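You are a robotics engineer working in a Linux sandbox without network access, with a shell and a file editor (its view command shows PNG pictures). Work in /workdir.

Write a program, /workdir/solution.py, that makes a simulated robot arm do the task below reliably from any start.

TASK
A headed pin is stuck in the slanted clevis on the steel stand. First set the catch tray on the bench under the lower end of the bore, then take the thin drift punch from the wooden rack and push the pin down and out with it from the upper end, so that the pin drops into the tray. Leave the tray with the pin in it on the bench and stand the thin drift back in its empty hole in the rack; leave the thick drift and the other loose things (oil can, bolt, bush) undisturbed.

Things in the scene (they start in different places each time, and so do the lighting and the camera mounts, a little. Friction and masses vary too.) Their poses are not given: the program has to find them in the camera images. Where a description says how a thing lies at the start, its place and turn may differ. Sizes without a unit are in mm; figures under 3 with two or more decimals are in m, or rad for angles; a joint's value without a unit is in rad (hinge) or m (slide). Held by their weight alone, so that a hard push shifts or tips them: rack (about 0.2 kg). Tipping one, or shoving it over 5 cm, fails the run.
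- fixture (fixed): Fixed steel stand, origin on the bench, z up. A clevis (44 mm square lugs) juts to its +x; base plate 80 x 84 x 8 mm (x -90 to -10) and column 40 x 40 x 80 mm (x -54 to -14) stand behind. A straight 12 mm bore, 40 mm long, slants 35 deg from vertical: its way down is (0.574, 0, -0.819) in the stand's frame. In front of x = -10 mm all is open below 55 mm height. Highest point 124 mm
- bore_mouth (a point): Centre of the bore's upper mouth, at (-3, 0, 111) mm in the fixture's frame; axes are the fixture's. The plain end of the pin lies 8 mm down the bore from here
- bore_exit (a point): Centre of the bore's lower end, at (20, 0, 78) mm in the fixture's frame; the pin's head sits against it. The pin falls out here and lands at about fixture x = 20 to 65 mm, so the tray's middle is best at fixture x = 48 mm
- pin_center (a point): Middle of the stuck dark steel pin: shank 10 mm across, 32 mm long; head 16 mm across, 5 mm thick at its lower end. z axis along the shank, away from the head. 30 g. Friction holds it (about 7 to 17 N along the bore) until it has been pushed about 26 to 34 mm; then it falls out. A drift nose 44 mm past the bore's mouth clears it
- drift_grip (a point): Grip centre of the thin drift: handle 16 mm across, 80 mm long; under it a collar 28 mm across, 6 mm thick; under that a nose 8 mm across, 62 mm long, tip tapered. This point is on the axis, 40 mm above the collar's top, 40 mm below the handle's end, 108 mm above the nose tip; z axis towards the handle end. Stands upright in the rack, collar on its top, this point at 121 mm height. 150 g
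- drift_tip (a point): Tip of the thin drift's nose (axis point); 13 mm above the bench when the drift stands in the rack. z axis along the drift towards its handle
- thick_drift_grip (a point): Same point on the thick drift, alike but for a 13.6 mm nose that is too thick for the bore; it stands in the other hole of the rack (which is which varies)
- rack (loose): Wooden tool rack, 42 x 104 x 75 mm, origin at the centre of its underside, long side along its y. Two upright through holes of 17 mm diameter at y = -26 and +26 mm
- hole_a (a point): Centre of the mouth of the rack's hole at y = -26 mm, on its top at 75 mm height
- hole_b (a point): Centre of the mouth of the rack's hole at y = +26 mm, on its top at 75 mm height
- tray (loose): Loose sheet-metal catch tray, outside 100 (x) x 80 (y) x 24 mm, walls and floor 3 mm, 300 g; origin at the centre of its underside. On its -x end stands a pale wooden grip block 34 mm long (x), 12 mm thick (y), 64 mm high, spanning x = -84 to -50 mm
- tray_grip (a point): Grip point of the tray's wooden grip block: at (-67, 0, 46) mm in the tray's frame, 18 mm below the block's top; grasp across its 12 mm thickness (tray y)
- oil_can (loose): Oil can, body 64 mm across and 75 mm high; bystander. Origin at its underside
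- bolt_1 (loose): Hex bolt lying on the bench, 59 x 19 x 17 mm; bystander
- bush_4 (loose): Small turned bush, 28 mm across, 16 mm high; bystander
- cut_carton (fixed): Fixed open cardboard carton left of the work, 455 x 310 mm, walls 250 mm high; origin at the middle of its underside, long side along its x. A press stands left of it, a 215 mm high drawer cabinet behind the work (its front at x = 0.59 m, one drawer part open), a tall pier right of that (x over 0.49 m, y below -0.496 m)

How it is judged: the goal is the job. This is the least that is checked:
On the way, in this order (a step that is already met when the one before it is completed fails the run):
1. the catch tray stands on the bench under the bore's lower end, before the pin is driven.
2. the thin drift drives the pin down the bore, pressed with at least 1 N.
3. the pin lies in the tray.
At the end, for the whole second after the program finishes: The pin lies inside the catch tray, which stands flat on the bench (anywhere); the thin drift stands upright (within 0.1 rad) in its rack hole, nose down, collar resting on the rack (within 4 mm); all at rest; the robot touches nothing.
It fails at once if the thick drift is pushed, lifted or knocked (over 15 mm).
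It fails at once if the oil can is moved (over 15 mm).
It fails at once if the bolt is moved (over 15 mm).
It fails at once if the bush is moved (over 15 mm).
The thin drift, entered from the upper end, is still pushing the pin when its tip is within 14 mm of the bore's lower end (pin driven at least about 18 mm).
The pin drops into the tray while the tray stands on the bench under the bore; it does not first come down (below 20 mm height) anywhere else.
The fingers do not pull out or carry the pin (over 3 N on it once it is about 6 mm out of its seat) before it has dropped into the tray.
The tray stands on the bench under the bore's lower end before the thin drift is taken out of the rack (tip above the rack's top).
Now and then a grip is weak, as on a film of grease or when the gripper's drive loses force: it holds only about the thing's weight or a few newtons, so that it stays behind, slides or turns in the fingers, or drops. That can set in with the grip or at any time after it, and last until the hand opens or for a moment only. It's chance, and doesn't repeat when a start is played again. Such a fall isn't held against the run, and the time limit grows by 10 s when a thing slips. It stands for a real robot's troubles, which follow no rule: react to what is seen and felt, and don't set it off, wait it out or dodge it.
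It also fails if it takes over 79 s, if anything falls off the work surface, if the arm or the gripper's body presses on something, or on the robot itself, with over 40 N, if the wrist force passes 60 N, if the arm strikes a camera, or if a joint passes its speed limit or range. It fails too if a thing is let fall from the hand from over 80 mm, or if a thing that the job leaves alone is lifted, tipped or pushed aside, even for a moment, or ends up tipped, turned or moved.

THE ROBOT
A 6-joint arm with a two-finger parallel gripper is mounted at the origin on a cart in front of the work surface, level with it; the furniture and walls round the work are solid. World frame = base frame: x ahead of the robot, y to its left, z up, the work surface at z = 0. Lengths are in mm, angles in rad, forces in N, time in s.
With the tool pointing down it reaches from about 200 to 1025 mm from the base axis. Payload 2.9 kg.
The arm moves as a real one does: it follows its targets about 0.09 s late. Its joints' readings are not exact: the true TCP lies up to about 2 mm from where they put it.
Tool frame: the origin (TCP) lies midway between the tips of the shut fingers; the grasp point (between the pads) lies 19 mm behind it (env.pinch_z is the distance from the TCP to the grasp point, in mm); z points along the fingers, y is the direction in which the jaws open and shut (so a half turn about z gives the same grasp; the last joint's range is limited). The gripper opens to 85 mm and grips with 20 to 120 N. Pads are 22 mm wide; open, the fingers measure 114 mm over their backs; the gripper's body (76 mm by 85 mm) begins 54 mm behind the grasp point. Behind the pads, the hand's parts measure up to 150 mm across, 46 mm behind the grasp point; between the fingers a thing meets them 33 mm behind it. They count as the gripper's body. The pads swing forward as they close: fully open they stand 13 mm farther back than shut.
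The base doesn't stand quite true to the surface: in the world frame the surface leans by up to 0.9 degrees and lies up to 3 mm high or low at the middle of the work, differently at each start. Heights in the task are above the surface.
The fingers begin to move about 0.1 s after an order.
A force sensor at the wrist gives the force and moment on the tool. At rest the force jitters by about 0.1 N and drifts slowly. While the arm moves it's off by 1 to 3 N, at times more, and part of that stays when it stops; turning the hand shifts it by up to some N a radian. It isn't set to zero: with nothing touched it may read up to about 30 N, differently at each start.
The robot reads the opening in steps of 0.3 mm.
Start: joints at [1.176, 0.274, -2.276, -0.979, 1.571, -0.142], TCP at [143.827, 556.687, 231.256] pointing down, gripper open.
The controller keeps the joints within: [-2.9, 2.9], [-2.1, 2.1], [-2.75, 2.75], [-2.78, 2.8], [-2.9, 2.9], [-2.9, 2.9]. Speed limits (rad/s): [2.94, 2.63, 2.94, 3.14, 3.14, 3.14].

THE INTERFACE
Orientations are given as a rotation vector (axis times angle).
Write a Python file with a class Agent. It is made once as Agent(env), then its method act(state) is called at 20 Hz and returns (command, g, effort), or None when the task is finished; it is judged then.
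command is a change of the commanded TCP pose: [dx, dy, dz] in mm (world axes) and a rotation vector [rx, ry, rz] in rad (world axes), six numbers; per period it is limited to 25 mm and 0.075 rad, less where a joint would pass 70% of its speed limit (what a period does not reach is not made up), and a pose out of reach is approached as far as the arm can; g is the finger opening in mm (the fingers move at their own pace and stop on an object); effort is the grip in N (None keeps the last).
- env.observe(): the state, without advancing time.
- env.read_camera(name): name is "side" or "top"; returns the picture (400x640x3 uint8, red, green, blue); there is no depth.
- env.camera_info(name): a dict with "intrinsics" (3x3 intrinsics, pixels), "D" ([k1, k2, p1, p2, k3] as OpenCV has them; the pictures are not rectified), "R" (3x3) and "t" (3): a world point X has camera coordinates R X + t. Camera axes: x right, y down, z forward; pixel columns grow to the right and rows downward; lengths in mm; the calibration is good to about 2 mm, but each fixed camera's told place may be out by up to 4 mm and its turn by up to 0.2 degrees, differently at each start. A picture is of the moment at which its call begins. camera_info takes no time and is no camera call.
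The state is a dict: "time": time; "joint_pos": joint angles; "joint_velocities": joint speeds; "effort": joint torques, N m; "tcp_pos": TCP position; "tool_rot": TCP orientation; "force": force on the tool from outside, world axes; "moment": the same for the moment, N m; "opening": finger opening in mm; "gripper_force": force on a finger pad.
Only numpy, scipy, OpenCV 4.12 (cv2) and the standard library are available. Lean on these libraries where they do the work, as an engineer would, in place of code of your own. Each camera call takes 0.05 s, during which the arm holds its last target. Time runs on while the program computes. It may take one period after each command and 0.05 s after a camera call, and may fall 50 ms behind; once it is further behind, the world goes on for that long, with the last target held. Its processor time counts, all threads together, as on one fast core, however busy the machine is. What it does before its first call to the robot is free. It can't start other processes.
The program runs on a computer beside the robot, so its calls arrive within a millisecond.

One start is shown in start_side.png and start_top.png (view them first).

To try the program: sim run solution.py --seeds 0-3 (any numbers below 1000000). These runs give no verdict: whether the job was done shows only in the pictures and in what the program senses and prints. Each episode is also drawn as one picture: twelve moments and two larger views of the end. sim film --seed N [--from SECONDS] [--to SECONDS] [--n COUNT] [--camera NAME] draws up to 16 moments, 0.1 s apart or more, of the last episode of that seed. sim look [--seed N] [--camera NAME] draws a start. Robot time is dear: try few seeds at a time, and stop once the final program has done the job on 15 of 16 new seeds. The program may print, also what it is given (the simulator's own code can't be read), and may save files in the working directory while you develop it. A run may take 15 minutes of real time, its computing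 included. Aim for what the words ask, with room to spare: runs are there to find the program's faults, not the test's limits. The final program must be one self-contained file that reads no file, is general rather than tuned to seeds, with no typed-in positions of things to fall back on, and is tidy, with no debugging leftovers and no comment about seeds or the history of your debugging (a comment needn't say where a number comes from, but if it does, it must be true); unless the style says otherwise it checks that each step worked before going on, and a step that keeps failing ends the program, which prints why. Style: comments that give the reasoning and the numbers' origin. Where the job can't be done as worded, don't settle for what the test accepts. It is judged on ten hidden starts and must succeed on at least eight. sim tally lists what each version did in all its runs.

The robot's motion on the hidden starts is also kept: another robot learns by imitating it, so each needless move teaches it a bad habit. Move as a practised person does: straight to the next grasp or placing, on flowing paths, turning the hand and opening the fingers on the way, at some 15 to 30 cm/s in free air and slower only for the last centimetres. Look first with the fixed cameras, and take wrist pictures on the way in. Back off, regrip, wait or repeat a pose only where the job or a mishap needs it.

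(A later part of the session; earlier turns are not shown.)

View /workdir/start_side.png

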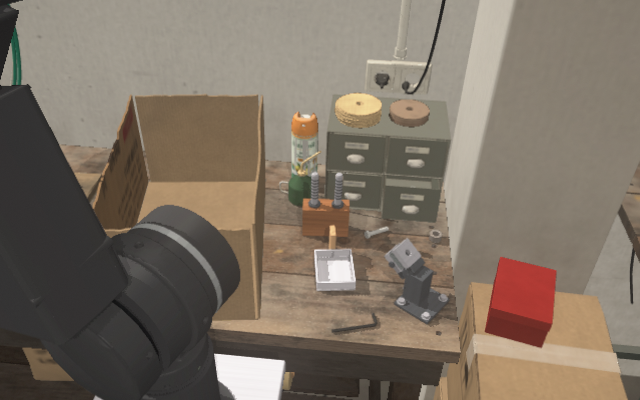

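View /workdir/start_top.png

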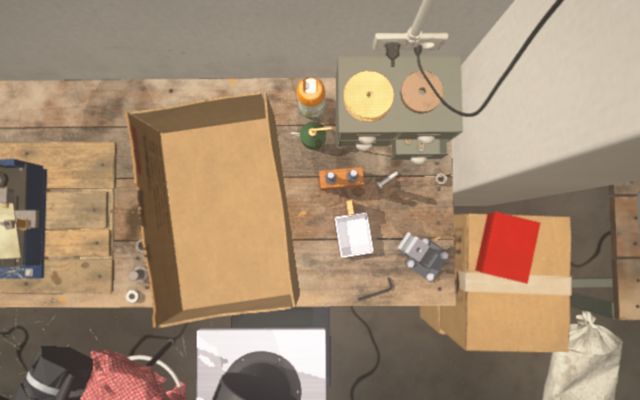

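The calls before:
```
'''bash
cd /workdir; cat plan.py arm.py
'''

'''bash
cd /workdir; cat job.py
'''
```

```text


# ---------------------------------------------------------------- clearances and routes

DOWN = pose(R=turn((np.pi, 0, 0)))
ROOMY = 16.0  # clearance beyond which more is no better: about three times the cameras' error
LEVER = 180.0  # a turn of 1 rad counts as this many mm of travel

# Keep-out zones. The cabinet's front and height and the pier are as the task gives them; the
# cabinet's left side and its open drawer with the pull were measured in the two cameras' pictures.
FURNITURE = [box((590, 780), (-460, -188), (0, 215)), box((569, 600), (-455, -325), (0, 105)),
             box((555, 575), (-410, -368), (33, 58)), box((490, 800), (-800, -496), (0, 900))]


class Field:
    """Distance from the things that never move, tabulated on a grid."""
    LOW, HIGH, STEP = np.array([100, -620, -12]), np.array([700, 140, 340]), 6.0
    FAR = 75.0  # the biggest ball's radius plus ROOMY

    def __init__(self):
        self.low = self.LOW.astype(float)
        self.grid = np.full(((self.HIGH - self.LOW) / self.STEP).astype(int), self.FAR, np.float32)

    def add(self, solids):
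        for solid in solids:
            corners = solid.corners()
            a, b = (np.clip(((edge - self.low) / self.STEP).astype(int), 0, self.grid.shape)
                    for edge in (corners.min(0) - self.FAR, corners.max(0) + self.FAR))
            cells = tuple(map(slice, a, b))
            pts = np.moveaxis(np.mgrid[cells], 0, -1) * self.STEP + self.low
            self.grid[cells] = np.minimum(self.grid[cells], solid.distance(pts))
            yield THINKING

    def gaps(self, centres, radii, loose):
        """Gap between each ball and the nearest thing, fixed or among the `loose` solids."""
        pts = centres.reshape(-1, 3)
        d = map_coordinates(self.grid, ((pts - self.low) / self.STEP).T, order=1, mode="nearest")
        if loose:
            corners = np.vstack([s.corners() for s in loose])
            reach = np.broadcast_to(radii + ROOMY, centres.shape[:-1]).reshape(-1, 1)
            near = ((pts > corners.min(0) - reach) & (pts < corners.max(0) + reach)).all(1)
            d[near] = np.minimum(d[near], distance(loose, pts[near]))
        return np.minimum(d.reshape(centres.shape[:-1]) - radii, ROOMY)

    def body(self, opening, loose, grip=np.eye(4), load=None):
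        """A function from poses to gaps. The tool is at pose @ grip; `load` is more balls to move."""
        def gaps(T):
            found = self.gaps(*arm_balls(T @ grip, opening), loose)
            if load is None:
                return found
            return np.concatenate([found, self.gaps(put(T, load[:, :3]), load[:, 3], loose)], -1)
        return gaps


def route(start, goal, gaps, leave=None, arrive=None, lift=0.0, level=False):
    """A short smooth curve between two poses that keeps its distance from things: a Bezier curve
    whose inner control points are moved by least squares. `leave` and `arrive` are the directions
    wished for at its ends, `lift` bows the first guess upwards, and `level` allows only turns about
    the vertical. Returns the poses and their clearances."""
    count, order = 28, 5
    t = np.linspace(0, 1, count)
    basis = binom.pmf(np.arange(1, order), order, t[:, None])
    swing = rotvec(goal[:3, :3] @ start[:3, :3].T)
    base_R = Rotation.from_rotvec(np.outer(t, swing)).as_matrix() @ start[:3, :3]
    base_p = start[:3, 3] + np.outer(t, goal[:3, 3] - start[:3, 3])
    free = [0, 1, 2, 5] if level else list(range(6))
    # Bending costs what it adds to the squared length; the hand's turning is dearer than its travel.
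    bend = np.kron(np.diff(np.eye(order + 1)[:, 1:-1], axis=0), np.diag(np.array([1, 1, 1, 2, 2, 2])[free])) * 0.035
    chord = (goal[:3, 3] - start[:3, 3]) / order
    wish, weight = np.zeros((2, order - 1, len(free)))
    for row, direction, sign in ((0, leave, 1), (-1, arrive, -1)):
        if direction is not None:
            wish[row, :3], weight[row, :3] = sign * (0.7 * np.linalg.norm(chord) * direction - chord), 0.1

    def poses(offsets):
        full = np.zeros((*offsets.shape[:-1], 6))
        full[..., free] = offsets
        T = np.zeros((*offsets.shape[:-1], 4, 4))
        T[..., :3, :3] = Rotation.from_rotvec(full[..., 3:].reshape(-1, 3) / LEVER).as_matrix().reshape(
            *offsets.shape[:-1], 3, 3) @ base_R
        T[..., :3, 3], T[..., 3, 3] = base_p + full[..., :3], 1
        if level:  # a carried tray stays at its height, or above
            T[..., 2, 3] = np.maximum(T[..., 2, 3], base_p[:, 2])
        return T

    def crowding(offsets):
        short = ROOMY - gaps(poses(offsets))
        return ((short ** 4).sum(-1) ** 0.5) / ROOMY

    def residuals(x):
        return np.r_[crowding(basis @ x.reshape(order - 1, -1)), bend @ x, weight.ravel() * (x - wish.ravel())]

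    def jacobian(x):
        steps = np.vstack([np.zeros(len(free)), np.eye(len(free))])
        c = crowding(basis @ x.reshape(order - 1, -1) + steps[:, None])
        return np.vstack([(basis[:, :, None] * (c[1:] - c[0]).T[:, None]).reshape(count, -1), bend,
                          np.diag(weight.ravel())])

    x = wish.copy()
    x[:, 2] += lift
    x, cost = x.ravel(), np.inf
    for _ in range(8):
        fit = least_squares(residuals, x, jacobian, x_scale=20.0, max_nfev=4)
        x, gain, cost = fit.x, cost - fit.cost, fit.cost
        yield THINKING
        if gain < 0.03 * cost + 0.3:
            break
    path = poses(basis @ x.reshape(order - 1, -1))
    return path, gaps(path).min(1)


def raised(T, height):
    return pose(height * UP) @ T


def line(start, goal):
    """Poses at most 4 mm apart on the straight way between two poses."""
    shift, swing = goal[:3, 3] - start[:3, 3], rotvec(goal[:3, :3] @ start[:3, :3].T)
    count = 2 + int(np.hypot(np.linalg.norm(shift), LEVER * np.linalg.norm(swing)) / 4)
    return np.array([pose(start[:3, 3] + t * shift, turn(t * swing) @ start[:3, :3]) for t in np.linspace(0, 1, count)])


def way_out(T, gaps, length):
    """The pose from which to come straight onto a grasp, or to leave it for: upwards, backwards
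    along the fingers or between the two, whichever is clearest."""
    ends = [pose(length * unit(k * UP - (1 - k) * T[:3, 2])) @ T for k in (0.5, 1, 0)]
    return min(ends, key=lambda end: tightness(gaps(line(T, end)[::2]).min(1)).sum())


# ---------------------------------------------------------------- choosing the tray's grasp and place

_outline = [(x, y) for x in np.linspace(-46, 46, 11) for y in (-36, 36)]
_outline += [(x, y) for x in (-46, 46) for y in np.linspace(-27, 27, 7)]
TRAY_BALLS = np.array([(x, y, z, 4.5) for x, y in _outline for z in (4, 20)]
                      + [(x, y, 4, 4.5) for x in np.linspace(-30, 30, 5) for y in (-18, 0, 18)]
                      + [(x, 0, z, 6.5) for x in (-78, -66, -56) for z in (6, 24, 42, 58)])
GRIP_HEIGHT = 56  # of the grasp point on the 64 mm block: every mm higher lifts the wrist over the carton
TWISTS = np.radians([0, -10, -20, 10, 20])


def tray_grasps():
    """(tool pose in the tray's frame, thickness gripped, cost) of each way to take the block.

    The wrist trails 240 mm behind the hand, 227 mm above the fingertips, so an upright hand would
    often put it into the carton's 250 mm wall. The hand therefore leans: outwards, with the jaws
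    across the block's thickness, or sideways, with them across its length. Where even that is
    tight, the open jaws come in twisted, and closing them swings the tray into line."""
    for lean, x in itertools.product(range(-10, 36, 5), (-66, -57)):
        R = turn((0, -np.radians(lean), 0)) @ turn((0, 0, np.pi))
        yield pose((x, 0, GRIP_HEIGHT), R) @ DOWN @ pose(PINCH * UP), 12, 0.03 * abs(lean) + 0.1 * (x + 66)
    for lean in range(-45, 31, 5):
        R = turn((np.radians(lean), 0, 0)) @ turn((0, 0, np.pi / 2))
        yield pose((-67, 0, GRIP_HEIGHT), R) @ DOWN @ pose(PINCH * UP), 34, 3 + 0.03 * abs(lean)


def swung(tray, twist):
    """The tray turned about its block."""
    return tray @ flat(-62, 0, twist) @ flat(62, 0, 0)


def catch_margin(stand, tray):
    """How far inside the tray's walls the pin comes down, at the least. Pushed slowly, it leaves the
    bore with little speed, so it lands in the nearer part of the task's range of 20 to 65 mm."""
    landing = put(np.linalg.inv(tray) @ stand, np.array([(20, 0, 0), (50, 0, 0)]))
    return ((47, 37) - np.abs(landing[..., :2])).min((-1, -2))


def tightness(gap):
    """Cost of a clearance: nothing from ROOMY on, steep towards contact."""
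    return (ROOMY - np.minimum(gap, ROOMY)) ** 2 / 10 + 8 * np.maximum(3 - gap, 0)


def tray_gap(field, loose, T):
    return field.gaps(put(T, TRAY_BALLS[:, :3]), TRAY_BALLS[:, 3], loose).min(-1)


def tray_places(field, loose, stand, fine):
    """(pose, cost, gap) of the few best places under the bore for each direction of the block.
    The fine search, for when a loose thing lies close to the stand, makes do with less margin."""
    step, least = (2, 5) if fine else (4, 10)
    shifts = np.array([pose((x, y, 0)) for x in range(32, 65, step) for y in range(-40, 41, 2 * step)])
    places = []
    for yaw in np.radians(np.arange(60, 301, 5 if fine else 15)):
        spots = stand @ shifts @ flat(0, 0, yaw)
        margin = catch_margin(stand, spots)
        spots, margin = spots[margin > least], margin[margin > least]
        gap = tray_gap(field, loose, spots)
        cost = np.where(gap > 2, tightness(1.5 * gap) + 0.025 * np.maximum(28 - margin, 0) ** 2, np.inf)
        for _ in range(3):
            i = cost.argmin()
            if np.isfinite(cost[i]):
                places.append((spots[i], cost[i], gap[i]))
            cost[np.linalg.norm(spots[:, :2, 3] - spots[i, :2, 3], axis=1) < 12] = np.inf
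        yield THINKING
    return places


def tray_options(field, loose, tray, stand):
    """Pairs of a grasp and a place under the bore, best first: (grasp, thickness, twist, place, gap)."""
    found = (yield from tray_places(field, loose, stand, False)) or (yield from tray_places(field, loose, stand, True))
    if not found:
        return []
    places, place_costs, place_gaps = map(np.array, zip(*found))
    turning = np.array([np.linalg.norm(rotvec(T[:3, :3] @ tray[:3, :3].T)) for T in places])

    # For each grasp, keep its best twist only.
    starts = np.array([swung(tray, twist) for twist in TWISTS])
    swing_gaps = np.where(TWISTS == 0, ROOMY, 1.5 * tray_gap(field, loose, starts))
    picks = []
    for grasp, thickness, cost in tray_grasps():
        count = len(TWISTS) if thickness == 12 else 1
        gaps = np.minimum(field.body(thickness + 14, loose)(starts[:count] @ grasp).min(1), swing_gaps[:count])
        costs = cost + tightness(gaps) + 15 * np.abs(TWISTS[:count])
        picks.append((costs.min(), gaps[costs.argmin()], grasp, thickness, TWISTS[costs.argmin()]))
        yield THINKING
    options = []
    for cost, gap, grasp, thickness, twist in sorted(picks, key=lambda o: o[0])[:16]:
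        gaps = field.body(thickness + 12, loose)(places @ grasp).min(1)
        costs = cost + place_costs + tightness(gaps) + 2 * turning
        for i in np.argsort(costs)[:2]:
            options.append((costs[i], grasp, thickness, twist, places[i], min(gap, gaps[i], place_gaps[i])))
        yield THINKING
    return [o[1:] for o in sorted(options, key=lambda o: o[0])]


# ---------------------------------------------------------------- moving

class Failure(Exception):
    """The job cannot go on."""


class Mishap(Exception):
    """A step went wrong in a way that another try may mend."""


class Arm:
    """Plays queued joint positions, one a period, and keeps the force sensor's zero."""

    # The joints stick. Their torque logs fit a PI servo that lags by friction / gain after each
    # reversal until its integrator has caught up; the same lead is added to the command instead.
    STICTION = np.array([3.0, 6.0, 4.6, 3.4, 3.5, 4.1]) * 1e-3  # rad
    SHARE = 0.75  # more than this overshoots on small steps
    VISCOUS = np.array([0.008, 0.02, 0.014, 0.006, 0, 0])  # s
    CATCH_UP = np.array([2.6, 2.0, 3.6, 2.8, 1.4, 1.6])  # 1/s
    SMOOTH = np.hanning(8)[1:-1] / np.hanning(8).sum()
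    ACCELERATION = 600.0

    def __init__(self, state):
        self.state = state
        self.sent = self.pose
        self.q = joints(self.sent)
        self.queue, self.recent = deque(), deque([self.q] * len(self.SMOOTH), len(self.SMOOTH))
        self.tail_speed = 0.0
        self.drag, self.lead, self.clock = np.zeros(6), np.zeros(6), state["time"]
        self.past, self.error, self.rate = deque([self.q] * 4, 4), np.zeros(6), np.zeros(6)
        self.opening, self.effort = 85.0, 60.0
        self.readings = deque(maxlen=6)
        self.zero, self.usual = np.zeros(6), state["force"]

    @property
    def pose(self):
        return pose(self.state["tcp_pos"], turn(self.state["tool_rot"]))

    @property
    def target(self):
        """Where the queued motion ends."""
        return tool_pose(self.queue[-1] if self.queue else self.recent[-1])

    def update(self, state):
        self.state = state
        self.usual = 0.88 * self.usual + 0.12 * state["force"]
        R = turn(state["tool_rot"])
        self.readings.append(np.r_[state["force"] @ R, state["moment"] @ R])

    def reading(self, count):
        return np.mean(list(self.readings)[-count:], 0)

    def tare(self, count=4):
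        """The sensor's offset turns with the hand, so it is kept in the tool frame."""
        self.zero = self.reading(count)

    def force(self, count=1):
        return self.pose[:3, :3] @ (self.reading(count) - self.zero)[:3]

    def moment(self, count=1):
        return self.pose[:3, :3] @ (self.reading(count) - self.zero)[3:]

    def command(self):
        self.recent.append(self.queue.popleft() if self.queue else self.recent[-1])
        q = self.SMOOTH @ np.array(self.recent)
        dt, measured = self.state["time"] - self.clock, self.state["joint_pos"]
        self.past.append(q)
        # `drag` is the friction that each servo is holding, from -1 to 1. It builds up in a joint
        # that is stuck off its target, and is at its limit in one that slides.
        error = self.past[0] - measured
        wound = np.clip(self.drag + (error - self.error + self.CATCH_UP * error * dt) / self.STICTION, -1, 1)
        resting = np.ptp(self.past, axis=0) < 2e-4
        self.drag = np.where(resting, wound, self.drag)
        drag = np.clip(self.drag + (q - self.q) / 2e-4, -1, 1)
        self.lead *= np.exp(-self.CATCH_UP * dt)
        self.lead += self.SHARE * self.STICTION * (drag - self.drag) + self.VISCOUS * ((q - self.q) / PERIOD - self.rate)
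        self.rate, self.error = (q - self.q) / PERIOD, error
        self.q, self.drag, self.clock = q, drag, self.state["time"]
        T = tool_pose(q + self.lead)
        shift, swing = T[:3, 3] - self.sent[:3, 3], rotvec(T[:3, :3] @ self.sent[:3, :3].T)
        share = min(1, 24 / (np.linalg.norm(shift) + 1e-9), 0.07 / (np.linalg.norm(swing) + 1e-9))
        self.sent = pose(self.sent[:3, 3] + share * shift, turn(share * swing) @ self.sent[:3, :3])
        return share * np.r_[shift, swing], self.opening, self.effort

    def follow(self, *legs, end_speed=0.0):
        """Queue legs of (poses, speed limits in mm/s) as one movement with limited acceleration."""
        poses = np.concatenate([[self.target]] + [p for p, _ in legs])
        limits = np.concatenate([np.broadcast_to(v, len(p)) for p, v in legs])
        swings = Rotation.from_matrix(poses[1:, :3, :3] @ poses[:-1, :3, :3].swapaxes(1, 2)).magnitude()
        steps = np.hypot(np.linalg.norm(np.diff(poses[:, :3, 3], axis=0), axis=1), LEVER * swings)
        knots = np.r_[0, np.cumsum(steps + 1e-6)]
        s = np.linspace(0, knots[-1], 3 + int(2 * knots[-1]))
        v2 = np.interp(s, knots, np.r_[limits[0], limits]) ** 2
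        v2[0], v2[-1] = (self.tail_speed if self.queue else 0) ** 2, end_speed ** 2
        ramp = 2 * self.ACCELERATION * s
        v2 = np.minimum(np.minimum.accumulate(v2 - ramp) + ramp, np.minimum.accumulate((v2 + ramp)[::-1])[::-1] - ramp)
        v = np.sqrt(np.maximum(v2, 0))
        times = np.r_[0, np.cumsum(2 * np.diff(s) / (v[1:] + v[:-1]))]
        along = np.interp(np.linspace(0, times[-1], 2 + int(times[-1] / PERIOD))[1:], times, s)
        q = np.array([joints(T) for T in poses])
        if np.abs(q[:, 5]).max() > 2.85 or q[:, 2].min() < -2.73:
            raise Failure("a planned movement leaves the joints' range")
        self.queue.extend(np.array([np.interp(along, knots, column) for column in q.T]).T)
        self.tail_speed = v[-1]

    def retarget(self, goal):
        """Make the queued motion end at `goal`, blending the change in over the next half second."""
        end = self.target
        if len(self.queue) < 4:
            return self.follow((line(end, goal), 40))
        shift, swing = goal[:3, 3] - end[:3, 3], rotvec(goal[:3, :3] @ end[:3, :3].T)
        share = np.minimum(np.arange(1, len(self.queue) + 1) / min(len(self.queue), 10), 1)
        self.queue = deque(joints(pose(T[:3, 3] + k * shift, turn(k * swing) @ T[:3, :3]))
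                           for k, T in zip(share, map(tool_pose, self.queue)))

    def steer(self, T):
        """Make T the target at once, without smoothing: for feeling the way."""
        self.queue.clear()
        self.recent.extend([joints(T)] * len(self.SMOOTH))

    def abort(self, why):
        self.steer(self.pose)
        raise Mishap(why)

    def remaining(self):
        return np.linalg.norm(self.target[:3, 3] - self.state["tcp_pos"])

    def wait(self, seconds):
        for _ in range(round(seconds / PERIOD)):
            yield

    def run(self, watch=None, within=0.0):
        """Play the queue, until its end is `within` reach or to the end. `watch` is called each period."""
        while self.queue or not np.allclose(self.recent[0], self.recent[-1], rtol=0, atol=2e-4):
            if watch:
                watch()
            if self.remaining() < within:
                return
            yield

    def guard(self):
        """Stop at a sudden push. The sensor strays by over 10 N in a long swing, but only slowly,
        so the push is measured from the last half second's mean."""
        push = self.state["force"] - self.usual
        if np.linalg.norm(push) > 8:
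            self.steer(pose(1.5 * unit(push)) @ self.pose)
            raise Mishap("the hand met something on its way")

    def grip(self, effort):
        """Close the fingers and wait until they have stopped."""
        self.opening, self.effort = 0.0, effort
        widths = deque(maxlen=3)
        for i in range(30):
            yield
            widths.append(self.state["opening"])
            if i > 4 and np.ptp(widths) < 0.35:
                break
        self.usual = self.state["force"]

    def release(self, opening):
        self.opening = opening
        for _ in range(20):
            yield
            if self.state["opening"] > opening - 3:
                break
        self.usual = self.state["force"]


def pace(clearances, fastest=280.0):
    """Speed limits along a route: slow only where it is tight."""
    return np.interp(clearances, (0, ROOMY - 2), (50, fastest))
```

```text
# ---------------------------------------------------------------- the job

# The round cap on top of the wrist, as fitted to pictures of the arm in a dozen poses.
_cap = rod((0, 0, -280), (0, 0, -289.5), 61.5)
CAP = Model([_cap], [(_cap, ["top"])])
BLOCK = Model(TRAY.solids, [(_block, ["top", "sides"])])
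THINGS = {"tray": TRAY, "rack": RACK, "stand": STAND, "oil can": OIL_CAN, "bolt": BOLT, "bush": BUSH}
FITTED = ["tray", "rack", "stand"]  # placed by their edges; the rest only need avoiding
BYSTANDERS = ["oil can", "bolt", "bush"]
HALF_TURN = flat(0, 0, np.pi)
BENCH_SLAB = box((150, 650), (-520, 0), (-40, 0))

HANDLE_GRIP = 128  # from the tip; the 37 mm pads then lie wholly on the handle
DRIFT_BALLS = np.array([(0, 0, z, 4.5) for z in range(4, 60, 9)] + [(0, 0, 65, 14), (0, 0, 85, 9), (0, 0, 100, 9)])
THIN_PLAY = 5.4  # between the 3.4 and 9 mm that the two noses have in the rack's 17 mm holes
FULL_DEPTH = 47  # the task's 44 mm that clear the pin, and 3 for the error in depth
TRIES = 4


def handle_grasp(yaw, lean, at=HANDLE_GRIP):
    """Tool pose in the drift's frame: from the handle's end, leaning about the jaws' axis (degrees)."""
    return flat(0, 0, np.radians(yaw), at) @ pose(R=turn((0, np.radians(lean), 0))) @ DOWN @ pose(PINCH * UP)


DRIFT_GRASPS = np.array([handle_grasp(yaw, lean) for yaw in range(0, 360, 15) for lean in range(-30, 31, 10)])


def slipped(slide, swing, x=0.0, y=0.0):
    """A slip in the tool frame: along the fingers, round the jaws' axis, and sideways."""
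    return pose((x, y, slide - PINCH), turn((0, swing, 0))) @ pose(PINCH * UP)


SLIDES, SWINGS = np.arange(-36, 36.1, 2), np.radians(np.arange(-39, 39.1, 1.5))
SWUNG = np.array([slipped(0, swing) for swing in SWINGS])
SLID = np.array([pose(-slide * UP) for slide in SLIDES])


def angle_between(poses, T):
    return Rotation.from_matrix(poses[..., :3, :3] @ T[:3, :3].T).magnitude()


class Shot:
    """One picture, with the pose that the arm had at that moment."""

    def __init__(self, env, view):
        state = env.observe()
        self.view, self.raw = view, env.read_camera(view)
        self.image, self.shades = light(self.raw), self.raw.astype(np.float32)
        self.tool = pose(state["tcp_pos"], turn(state["tool_rot"]))
        # Balls that stand for the arm when asking what it hides; the big links' are generous.
        centres, radii = arm_balls(self.tool, round(state["opening"]))
        centre, _, axis, link = wrist_frames(self.tool)
        shoulder, q2 = SHOULDER * UP, state["joint_pos"][1]
        elbow = shoulder + UPPER_ARM * (np.sin(q2) * np.cross(axis, UP) + np.cos(q2) * UP)
        forearm = np.linspace(centre - WRIST * link - 80 * axis, elbow - 20 * axis, 9)
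        self.centres = np.vstack([centres, forearm, np.linspace(shoulder, elbow, 8) + 40 * axis])
        self.radii = np.r_[radii + 2, np.linspace(66, 85, 9), [105] * 8]

    def hidden(self, eye, pts, solids=()):
        """Which points the arm, or one of the solids, hides from the camera."""
        rays, to_balls = unit(eye - pts), self.centres - pts[:, None]
        along = np.einsum("pbi,pi->pb", to_balls, rays)
        hidden = ((along > 0) & ((to_balls ** 2).sum(-1) - along ** 2 < self.radii ** 2)).any(1)
        if solids:
            hidden |= distance(solids, pts[:, None] + rays[:, None] * np.arange(4, 150, 7)[:, None]).min(1) < 2
        return hidden


class Agent:
    """The job is one generator: it yields once a period, or THINKING in the middle of a computation."""

    def __init__(self, env):
        self.env, self.arm, self.script = env, None, self.job()
        self.scene = self.field = None
        self.hole = None  # the rack's hole that is being worked at: in the end, the thin drift's
        self.held = None  # the drift's pose in the tool frame, while it is in the hand
        self.pin_out = self.pin_seen = False

    def act(self, state):
        self.arm = self.arm or Arm(state)
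        self.arm.update(state)
        start = time.process_time()
        try:
            # Compute for part of the period, then let the arm have its next target.
            while next(self.script) is THINKING and time.process_time() - start < 0.035:
                pass
        except StopIteration:
            return None
        except (Failure, Mishap) as why:
            print("Stopped:", why)
            return None
        return self.arm.command()

    def job(self):
        self.scene = Scene({view: Camera(self.env.camera_info(view)) for view in ("top", "side")})
        shots = self.look()
        self.swing_in()
        yield from self.survey(shots)
        yield from self.attempt(self.set_tray, self.recover_tray)
        yield from self.attempt(self.take_thin_drift, self.let_drift_down)
        yield from self.attempt(self.use_drift, self.recover_drift)
        if not self.pin_seen:
            raise Failure("the drift went through the bore and is back, but the pin is not to be seen in the tray")

    def attempt(self, step, recover):
        """Do a step; after a mishap, recover and do it again, a few times at most."""
        for left in reversed(range(TRIES + 1)):
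            try:
                if left < TRIES:
                    yield from recover()
                return (yield from step())
            except Mishap as why:
                if not left:
                    raise Failure(f"{why}, after {TRIES} earlier mishaps") from None
                print(f"Trying again at {self.arm.state['time']:.1f} s:", why)

    # ---- seeing

    def look(self):
        return [Shot(self.env, view) for view in ("top", "side")]

    def sight(self, name, shots, model, where, reach=0, behind=()):
        return [self.scene.sight(name, s.view, s.image, model, where, reach, functools.partial(s.hidden, solids=behind))
                for s in shots]

    def refit(self, name, shots, model, where, reach=0, behind=()):
        """Fit one thing anew, the cameras being known. Returns the share of its edges that agree."""
        for r in (reach, 0):
            self.sight(name, shots, model, where, r, behind)
            yield from self.scene.solve([name], [name], rounds=2)
        return self.scene.agreement(name)

    def survey(self, shots):
        """Find all the things in the first pictures, and tabulate the room they leave."""
        scene, seen = self.scene, looks(shots[0].raw)
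        for name, model in {**THINGS, "carton": CARTON}.items():
            region = (CARTON_SIDE, 30) if model is CARTON else (WORK_MIDDLE, 100)
            score, place = yield from find(scene.cameras["top"], seen, model, *region)
            self.note(name, score, place)
            # True matches of the three big things score 0.78 or more, those of the others 0.5 or more.
            if score < (0.6 if name in FITTED else 0.3):
                raise Failure(f"the {name} is not to be seen (best match {score:.2f})")
            scene.add(name, place)
        self.orient_tray(shots)
        for reach in (7, 0):
            for name in FITTED:
                self.sight(name, shots, THINGS[name], functools.partial(scene.pose, name), reach)
                yield THINKING
            yield from scene.solve(["top", "side", "bench", *FITTED], rounds=3)
        for name in (*BYSTANDERS, "carton"):
            scene.add(name, scene.corrected(scene.value[name]))
        self.field = Field()
        yield from self.field.add(FURNITURE + [CARTON_BULK.moved(scene.pose("carton"))] + self.solids("stand", *BYSTANDERS))

    def solids(self, *names):
        return [s for name in names for s in THINGS[name].at(self.scene.pose(name))]

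    def orient_tray(self, shots):
        """The tray looks much the same either way round; the block's own edges tell which it is."""
        def block_seen(place):
            self.sight("block", shots, BLOCK, lambda: flat(*place), 5)
            return sum(self.scene.contrast.get(("block", s.view), 0) for s in shots)
        place = self.scene.value["tray"]
        self.note("block", block_seen(place), block_seen(place + (0, 0, np.pi)))
        self.scene.add("tray", max(place, place + (0, 0, np.pi), key=block_seen))
        self.scene.forget("block")

    def calibrate(self, shots):
        """Tie the cameras to the arm by the cap on its wrist. Returns how far that moves the things,
        as a pose. The cap's rim is rounded, so its seeming size is left free for each camera."""
        scene, name = self.scene, f"cap {len(self.scene.value)}"
        before = np.mean([scene.pose(n)[:3, 3] for n in FITTED], 0)
        scene.add(name, (1, 1), (0.03, 0.03))
        for reach in (6, 0):
            for i, s in enumerate(shots):
                def where(i=i, tool=s.tool):
                    return tool * (scene.value[name][i], scene.value[name][i], 1, 1)
                scene.sight(name, s.view, s.image, CAP, where, reach)
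            yield from scene.solve(["top", "side", "bench", name, *FITTED], rounds=2)
        shift = np.mean([scene.pose(n)[:3, 3] for n in FITTED], 0) - before
        self.field.low += shift
        self.note("shift", shift, scene.value[name], scene.value["bench"][0], scene.agreement(name))
        return pose(shift)

    def find_again(self, shots, model, known):
        """Search the top picture for a thing that has got away, with the known things painted out."""
        cam, seen = self.scene.cameras["top"], looks(shots[0].raw)
        for name in known:
            paint_out(cam, seen, self.solids(name))
        score, place = yield from find(cam, seen, model)
        return score, self.scene.corrected(place)

    # ---- moving the hand about

    def lookout(self):
        """A pose over the carton, 50 mm above its rim, from which the arm hides none of the work."""
        return flat(*(np.array(CARTON_SIDE) - (100, 60)), -0.3, 300) @ DOWN

    def swing_in(self):
        """Set off towards the work while the pictures are worked through. The hand rises first,
        since the press and the carton stand between."""
        start = self.arm.pose
        path = line(start, self.lookout())
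        path[:, 2, 3] = start[2, 3] + (300 - start[2, 3]) * np.sin(np.minimum(np.arange(len(path)) / 55, 1) * np.pi / 2)
        self.arm.follow((path, 215), end_speed=215)
        self.arm.opening = 46

    def heading(self):
        """Direction in which the queued motion ends, if it ends at speed."""
        arm = self.arm
        if len(arm.queue) > 1 and arm.tail_speed > 0:
            return unit(arm.target[:3, 3] - tool_pose(arm.queue[-2])[:3, 3])
        return None

    def travel(self, door, goal, gaps, speeds=(90, 45), end_speed=0.0):
        """Queue a clear route to `door` and the straight, slow stretch from there to `goal`."""
        start, leave, last = self.arm.target, self.heading(), line(door, goal)
        floor = min(gaps(np.array([start, door])).min(), 8) - 2
        for lift in (0, 60, 140):
            path, clear = yield from route(start, door, gaps, leave, unit(goal[:3, 3] - door[:3, 3]), lift)
            self.note("route", lift, clear.min(), floor)
            if clear.min() > floor:
                self.arm.follow((path, pace(clear)), (last, np.linspace(*speeds, len(last))), end_speed=end_speed)
                return
        raise Failure("there is no clear way for the hand")

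    def back_away(self, gaps, length, end_speed=90.0):
        """Queue the straight way off a grasp, by default to be continued without a stop."""
        self.arm.follow((line(self.arm.target, way_out(self.arm.target, gaps, length)), 90), end_speed=end_speed)

    def stand_clear(self, gaps):
        """Take the empty hand out of the cameras' way, and look."""
        yield from self.travel(pose((0, -20, 0)) @ self.lookout(), self.lookout(), gaps, (120, 120))
        yield from self.arm.run(self.arm.guard)
        return self.look()

    def handier(self, grasp, *frames):
        """The grasp or its twin, turned by half a turn: the one that needs less of the last joint."""
        now = joints(self.arm.target)[5]

        def cost(g):
            q6 = np.array([joints(F @ g)[5] for F in frames])
            return abs(q6[0] - now) + 10 * max(np.abs(q6).max() - 2.3, 0)
        return min(grasp, grasp @ HALF_TURN, key=cost)

    # ---- the tray

    def set_tray(self):
        yield from self.move_tray()
        yield from self.go_to_rack()

    def plan_tray(self):
        """The best grasp and place between which the tray can be carried 14 mm above the bench:
        low enough for a slip to do no harm, and to pass under the clevis."""
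        tray, stand, rack = self.scene.pose("tray"), self.scene.pose("stand"), self.solids("rack")
        options = yield from tray_options(self.field, rack, tray, stand)
        if not options:
            raise Failure("a loose thing lies where the tray must stand, and it is to be left undisturbed")
        for grasp, thickness, twist, place, gap in options[:8]:
            start, gaps = swung(tray, twist), self.field.body(thickness, rack, grasp, TRAY_BALLS)
            for lift in (0, 25):
                path, clear = yield from route(raised(start, 14), raised(place, 14), gaps, lift=lift, level=True)
                self.note("option", thickness, np.degrees(np.arccos(-grasp[2, 2])), np.degrees(twist), gap, clear.min(), catch_margin(stand, place))
                # The balls are a few mm bigger than the parts they cover, so a gap of -3 still passes.
                if clear.min() > min(gap, 5) - 2 and gap > -3:
                    return self.handier(grasp, start, place), thickness, twist, place, path, clear
        raise Failure("the hand has no room to take the tray under the bore")

    def move_tray(self):
        arm, scene = self.arm, self.scene
        grasp, thickness, twist, place, path, clear = yield from self.plan_tray()
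        start = swung(scene.pose("tray"), twist)
        arm.opening = thickness + 14 + round(25 * abs(twist))
        gaps = self.field.body(arm.opening, self.solids("rack") + TRAY.at(start))
        yield from self.travel(way_out(start @ grasp, gaps, 32), start @ grasp, gaps)
        yield from arm.run(arm.guard, within=120)
        shift = yield from self.calibrate(self.look())
        arm.retarget(shift @ arm.target)
        yield from arm.run(arm.guard)
        arm.tare(2)
        # 40 N resists the tray's 0.2 N m, yet lets it give if it meets something.
        yield from arm.grip(40)
        self.note("gripped", arm.state["opening"], arm.force(), arm.moment())
        if abs(arm.state["opening"] - thickness) > 5:
            raise Mishap("the fingers did not close on the tray's block")
        yield from self.carry_tray(shift @ path @ grasp, clear, grasp)
        yield from arm.release(thickness + 12)
        scene.forget("tray")
        scene.add("tray", scene.on_bench(shift @ place))
        self.back_away(self.field.body(arm.opening, self.solids("rack", "tray")), 30)

    def carry_tray(self, path, clear, grasp):
        arm = self.arm
        floor = arm.pose[2, 3]
< truncated lines 295-540 >
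...p.linspace(50, 130, len(way))), end_speed=130)
            while arm.pose[2, 3] < self.seat[2, 3] + 16:
                yield
            self.note("lifted", arm.force(4)[2], arm.state["gripper_force"])
            if arm.force(4)[2] < -0.5 and not self.slack():
                return
            print("The drift is slipping in the fingers: taking a new grip.")
            arm.steer(arm.pose)
            yield from arm.release(28)
            arm.follow((line(arm.target, self.seat), 60))
            yield from arm.run()
            yield from self.close_on_drift(self.home(self.hole))
        raise Failure("the drift cannot be lifted out of the rack")

    def choose_roll(self, frames, liking=lambda roll: 0):
        """The drift is round, so the hand may stand any way round it: the turn about its axis that
        is clearest at these drift poses and needs least turning of the hand."""
        gaps, here = self.field.body(16, self.around(self.hole)), self.arm.target
        rolls = np.radians(np.arange(0, 360, 15))
        tools = np.array([[F @ flat(0, 0, roll) @ inv(self.held) for F in frames] for roll in rolls])
        q = np.array([joints(T) for T in tools[:, 0]])
        clear = gaps(tools).min((1, 2))
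        costs = (tightness(clear) + liking(rolls) + 1.5 * np.abs(q[:, 5] - joints(here)[5])
                 + 40 * np.maximum(np.abs(q[:, 5]) - 2.4, 0) + 400 * np.maximum(-2.65 - q[:, 2], 0))
        self.note("roll", np.degrees(rolls[costs.argmin()]), clear[costs.argmin()], costs.min())
        return flat(0, 0, rolls[costs.argmin()]), costs.min()

    def bore(self, depth):
        """Pose of a drift whose tip is this far past the bore's mouth."""
        return self.scene.pose("stand") @ pose(MOUTH + depth * BORE_DIR, turn((0, -SLANT, 0)))

    def in_bore(self, depth):
        return self.bore(depth) @ self.roll @ inv(self.held)

    def depth(self):
        return -put(inv(self.bore(0)) @ self.arm.pose @ self.held, (0, 0, 0))[2]

    def go_to_bore(self):
        arm = self.arm
        # With the jaws' axis in the plane of the slant, the drift's weight lies on a pad and cannot swing it.
        self.roll, _ = self.choose_roll([self.bore(-20), self.bore(FULL_DEPTH)], lambda roll: 4 * np.abs(np.cos(roll)))
        yield THINKING
        yield from self.travel(self.in_bore(-50), self.in_bore(-6), self.with_drift(), (80, 35))
        yield from arm.run(self.holding, within=75)
        shots = self.look()
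        yield from self.track_drift(shots)
        if arm.remaining() > 20 and np.linalg.norm((self.in_bore(-6) - arm.target)[:3, 3]) < 5:
            arm.retarget(self.in_bore(-6))
        else:  # it has slipped: line it up afresh
            arm.steer(arm.pose)
            arm.follow((line(arm.target, self.in_bore(-25)), 80), (line(self.in_bore(-25), self.in_bore(-6)), 45))
        yield from self.refit("rack", shots, RACK, functools.partial(self.scene.pose, "rack"))
        yield from arm.run(self.holding, within=1.5)

    def stroke(self, end, pace_at, stop=None):
        """Move the drift along the bore to a depth, giving way to sideways forces from its wall.
        `pace_at(depth)` is in mm a period. Returns False if `stop(depth, push)` ended it early."""
        arm, start = self.arm, self.arm.target
        way = -self.bore(0)[:3, 2]
        first = -put(inv(self.bore(0)) @ start @ self.held, (0, 0, 0))[2]
        goal, step, aside = first, 0.0, np.zeros(3)
        while goal != end:
            if arm.state["opening"] < 10:
                arm.abort("the drift slipped out of the fingers")
            push = -arm.force() @ way
            sideways = arm.force() + push * way
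            self.note("push", self.depth(), push, sideways, aside.copy())
            if stop and stop(self.depth(), push):
                arm.steer(pose(-1.5 * way) @ arm.pose)
                return False
            # 0.04 mm per N and period is stable against some 8 N/mm at the tip and three periods' lag.
            aside += unit(sideways + 1e-9) * min(0.04 * max(np.linalg.norm(sideways) - 1.5, 0), 0.4)
            step = min(step + 0.5, pace_at(goal))
            goal = goal + step * np.sign(end - goal) if abs(end - goal) > step else end
            arm.steer(pose((goal - first) * way + aside) @ start)
            yield
        return True

    def drive_pin(self):
        """Push the pin out. The tapered tip finds the mouth within about 3 mm; if it meets the lug's
        face instead, it is tried a little to each side."""
        arm = self.arm
        pressed = []

        def blocked(depth, push):
            pressed.append(push)
            # The pin begins 8 mm in and takes 17 N at most.
            return push > (6 if depth < 3.5 else 32)

        arm.tare(3)
        offsets = [(3, 0), (-3, 0), (0, 3), (0, -3)]
        for _ in range(8):
            if not (yield from self.stroke(FULL_DEPTH, lambda depth: 0.6 if depth < 5 else 1.2, blocked)):
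                if not offsets:
                    break
                print("The drift did not go down the bore: trying a little to one side.")
                yield from self.stroke(-6, lambda depth: 1.5)
                arm.follow((line(arm.target, pose(self.bore(0)[:3, :2] @ offsets.pop(0)) @ self.in_bore(-6)), 30))
                yield from arm.run(self.holding)
                continue
            # A pin that has left no longer pushes back; but so it feels when the drift slides
            # back in the fingers, so the pictures must say how deep it is.
            slid = yield from self.track_drift(self.look())
            self.note("pushed", max(pressed), self.depth(), slid)
            if self.depth() > FULL_DEPTH - 4:
                self.pin_out = True
                if self.slack() or self.held[2, 3] < HANDLE_GRIP - PINCH - 8:
                    yield from self.regrip_in_bore()
                return
            print("The drift slid back in the fingers: pushing on.")
        raise Failure("the pin cannot be driven out")

    def regrip_in_bore(self):
        """Take a new grip while the bore holds the drift. Let go, it may slide on down to its
        collar, 62 mm in, so the hand goes to midway between, and then looks."""
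        arm = self.arm
        print("Taking a new grip on the drift in the bore.")
        yield from arm.release(26)
        drift = self.bore(55) @ self.roll
        arm.follow((line(arm.target, drift @ self.grasp_now()), 60))
        yield from arm.run(arm.guard)
        yield from self.close_on_drift(drift)
        yield from self.track_drift(self.look())

    def grasp_now(self):
        """The present grasp in the drift's frame, moved back to the proper place on the handle."""
        grasp = inv(self.held)
        return pose(HANDLE_GRIP * UP - put(grasp, -PINCH * UP)) @ grasp

    def withdraw(self):
        arm = self.arm
        yield from self.stroke(-4, lambda depth: 3.5)
        arm.tail_speed = 70
        arm.queue.append(arm.recent[-1])
        arm.follow((line(arm.target, pose(45 * self.bore(0)[:3, 2]) @ arm.target), 80), end_speed=80)
        shots = self.look()
        self.look_for_pin(shots)
        yield from self.track_drift(shots)

    def look_for_pin(self, shots):
        """The pin is the one dark thing on the tray's white floor: shadows there keep over half
        of its brightness. Lying, the pin covers some 400 mm2."""
        tray, stand = self.scene.pose("tray"), self.solids("stand")
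        floor = put(tray, np.mgrid[-42:43:3, -33:34:3, 8:9].reshape(3, -1).T)
        for s in shots:
            pts = floor[~s.hidden(self.scene.cameras[s.view].eye, floor, stand)]
            if len(pts) > 50:
                at = self.scene.pixels(s.view, pts).astype(np.float32)[None]
                grey = cv2.remap(s.shades, at, None, cv2.INTER_LINEAR)[0].mean(1)
                dark = 9 * (grey < 0.45 * np.percentile(grey, 85)).sum()
                self.note("pin", s.view, 9 * len(pts), dark)
                self.pin_seen |= dark > 40

    def return_drift(self):
        arm = self.arm
        home = self.home(self.hole)
        roll, _ = self.choose_roll([home])
        yield THINKING

        def over(height):
            return raised(home @ roll @ inv(self.held), height)

        # At 62 mm the tip is level with the rack's top. As with the tray, the fingers open just short.
        yield from self.travel(over(98), over(55), self.with_drift(), (90, 35), end_speed=35)
        yield from arm.run(self.holding, within=16)
        arm.follow((line(over(55), over(16)), 80), (line(over(16), over(1)), 25))
        while arm.queue and arm.state["opening"] > 10:
            touch = (arm.state["force"] - arm.usual)[2] > 3
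            if touch:
                self.note("touch", arm.state["force"] - arm.usual, arm.pose[2, 3] - over(0)[2, 3])
            if touch and arm.pose[2, 3] > over(45)[2, 3]:
                arm.steer(raised(arm.pose, 2))
                raise Mishap("the drift's tip missed its hole")
            if touch:
                arm.steer(raised(arm.pose, 0.5))
            yield
        self.held = None
        yield from arm.release(28)
        self.back_away(self.field.body(28, self.solids("rack")), 50, end_speed=0)
        yield from arm.run(arm.guard)
        shots = self.look()
        if self.pin_out:
            self.look_for_pin(shots)
        if (yield from self.drift_near(home, shots, (2.5, 0.01)))[0] < 0.4:
            raise Mishap("the drift is not to be seen standing in its hole")

    # ---- when the drift gets away

    def drift_near(self, guess, shots, spread):
        """Fit a loose drift near a guessed pose: the share of its edges that agree, and its pose."""
        scene = self.scene
        scene.add("drift", np.zeros(5), [spread[0]] * 3 + [spread[1]] * 2)

        def where():
            shift, swing = np.split(scene.value["drift"], [3])
            return guess @ pose(shift + 68 * UP, turn((*swing, 0))) @ pose(-68 * UP)
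        behind = self.solids("stand") + [_wood.moved(scene.pose("rack"))]
        share = yield from self.refit("drift", shots, DRIFT, where, 2, behind)
        self.note("drift near", share, scene.value["drift"], [len(s[1]) for k, s in scene.sightings.items() if k[0] == "drift"])
        scene.forget("drift")
        return share, where()

    def locate_drift(self, shots):
        """Where the drift has come to rest: ("rack" | "bore" | "bench", pose)."""
        yield from self.refit("rack", shots, RACK, functools.partial(self.scene.pose, "rack"), 4)
        share, _ = yield from self.drift_near(self.home(self.hole), shots, (2.5, 0.01))
        if share > 0.55:
            return "rack", self.home(self.hole)
        # In the bore it sags on its 4 mm of play, the more the less deep it is.
        poses = np.array([self.bore(depth) @ pose(depth * UP, turn((0, -sag, 0))) @ pose(-depth * UP)
                          for depth in range(14, 63, 2) for sag in np.arange(0, 0.25, 0.03)])
        scores = 0
        for s in shots:
            scores = scores + (yield from self.scene.scores(poses, s, DRIFT))
        found = [(*(yield from self.drift_near(poses[scores.argmax()], shots, (2, 0.02))), "bore")]
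        _, place = yield from self.find_again(shots, LYING_DRIFT, THINGS)
        for flip in (0, np.pi):
            guess = self.scene.bench() @ flat(*place) @ flat(6, 0, flip) @ flat(-6, 0, 0) @ LYING
            found.append((*(yield from self.drift_near(guess, shots, (4, 0.06))), "bench"))
        share, drift, where = max(found, key=lambda f: f[0])
        if share < 0.45:
            raise Failure("the drift is lost from sight")
        return where, drift

    def recover_drift(self):
        """Get back to the drift gripped in its hole or, if the pin is out, to the drift put back."""
        arm = self.arm
        if self.held is not None and arm.state["opening"] > 10:  # still in the hand
            if self.depth() > -10 and np.linalg.norm((self.bore(0) - arm.pose)[:3, 3]) < 130:
                yield from self.withdraw()
            else:
                arm.follow((line(arm.target, raised(arm.target, 35)), 60))
                yield from arm.run()
            yield from self.return_drift()
        else:
            self.held = None
            yield from arm.release(28)
            gaps = self.field.body(28, self.solids("rack", "tray"))
            self.back_away(gaps, 50)
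            where, drift = yield from self.locate_drift((yield from self.stand_clear(gaps)))
            print("The drift is found:", where)
            if where != "rack":
                yield from (self.fetch_from_bore if where == "bore" else self.fetch_from_bench)(drift)
                yield from self.return_drift()
        if not self.pin_out:
            yield from self.go_to_drift(self.drift_grasp(self.hole)[1], self.home(self.hole))
            yield from arm.run(arm.guard)
            yield from self.close_on_drift(self.home(self.hole))

    def fetch_from_bore(self, drift):
        arm = self.arm
        goal = drift @ self.handier(handle_grasp(90, 0), drift)
        gaps = self.field.body(34, self.around(self.hole) + DRIFT.at(drift))
        arm.opening = 34
        yield from self.travel(goal @ pose(-45 * UP), goal, gaps)
        yield from arm.run(arm.guard)
        yield from self.close_on_drift(drift)
        yield from self.withdraw()

    def fetch_from_bench(self, drift):
        """Take a lying drift with the hand leaning towards its handle's end, as far as there is room:
        the hand will lean by the rest of a right angle when the drift is stood up."""
        arm = self.arm
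        across = unit(np.cross(UP, drift[:3, 2]))
        drift = pose(drift[:3, 3], np.c_[np.cross(across, drift[:3, 2]), across, drift[:3, 2]])
        gaps = self.field.body(34, self.around(self.hole))
        options = []
        for lean, at in itertools.product(range(35, 81, 5), (128, 112, 96)):
            goal = drift @ self.handier(handle_grasp(0, -lean, at), drift)
            # Back the hand off along its fingers until the pads' corners clear the bench by 2 mm.
            corners = put(inv(self.scene.bench()) @ goal, [(-11, 0, 0), (11, 0, 0)])
            goal = goal @ pose(min(corners[:, 2].min() - 2, 0) / -goal[2, 2] * UP)
            self.held = inv(goal) @ drift
            gap = gaps(goal).min()
            if gap > -1 and joints(goal)[2] > -2.7:
                options.append((tightness(gap) + self.choose_roll([self.home(self.hole)])[1] + 0.05 * lean, goal))
            yield THINKING
        self.held = None
        if not options:
            raise Failure("the fallen drift lies where the hand cannot take it")
        goal = min(options, key=lambda o: o[0])[1]
        arm.opening = 34
        yield from self.travel(way_out(goal, gaps, 42), goal, gaps, (80, 25))
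        yield from arm.run(arm.guard)
        yield from self.close_on_drift(drift, 45)  # harder, as only the pads' corners hold it
        arm.follow((line(arm.target, raised(arm.target, 60)), 80), end_speed=80)
```

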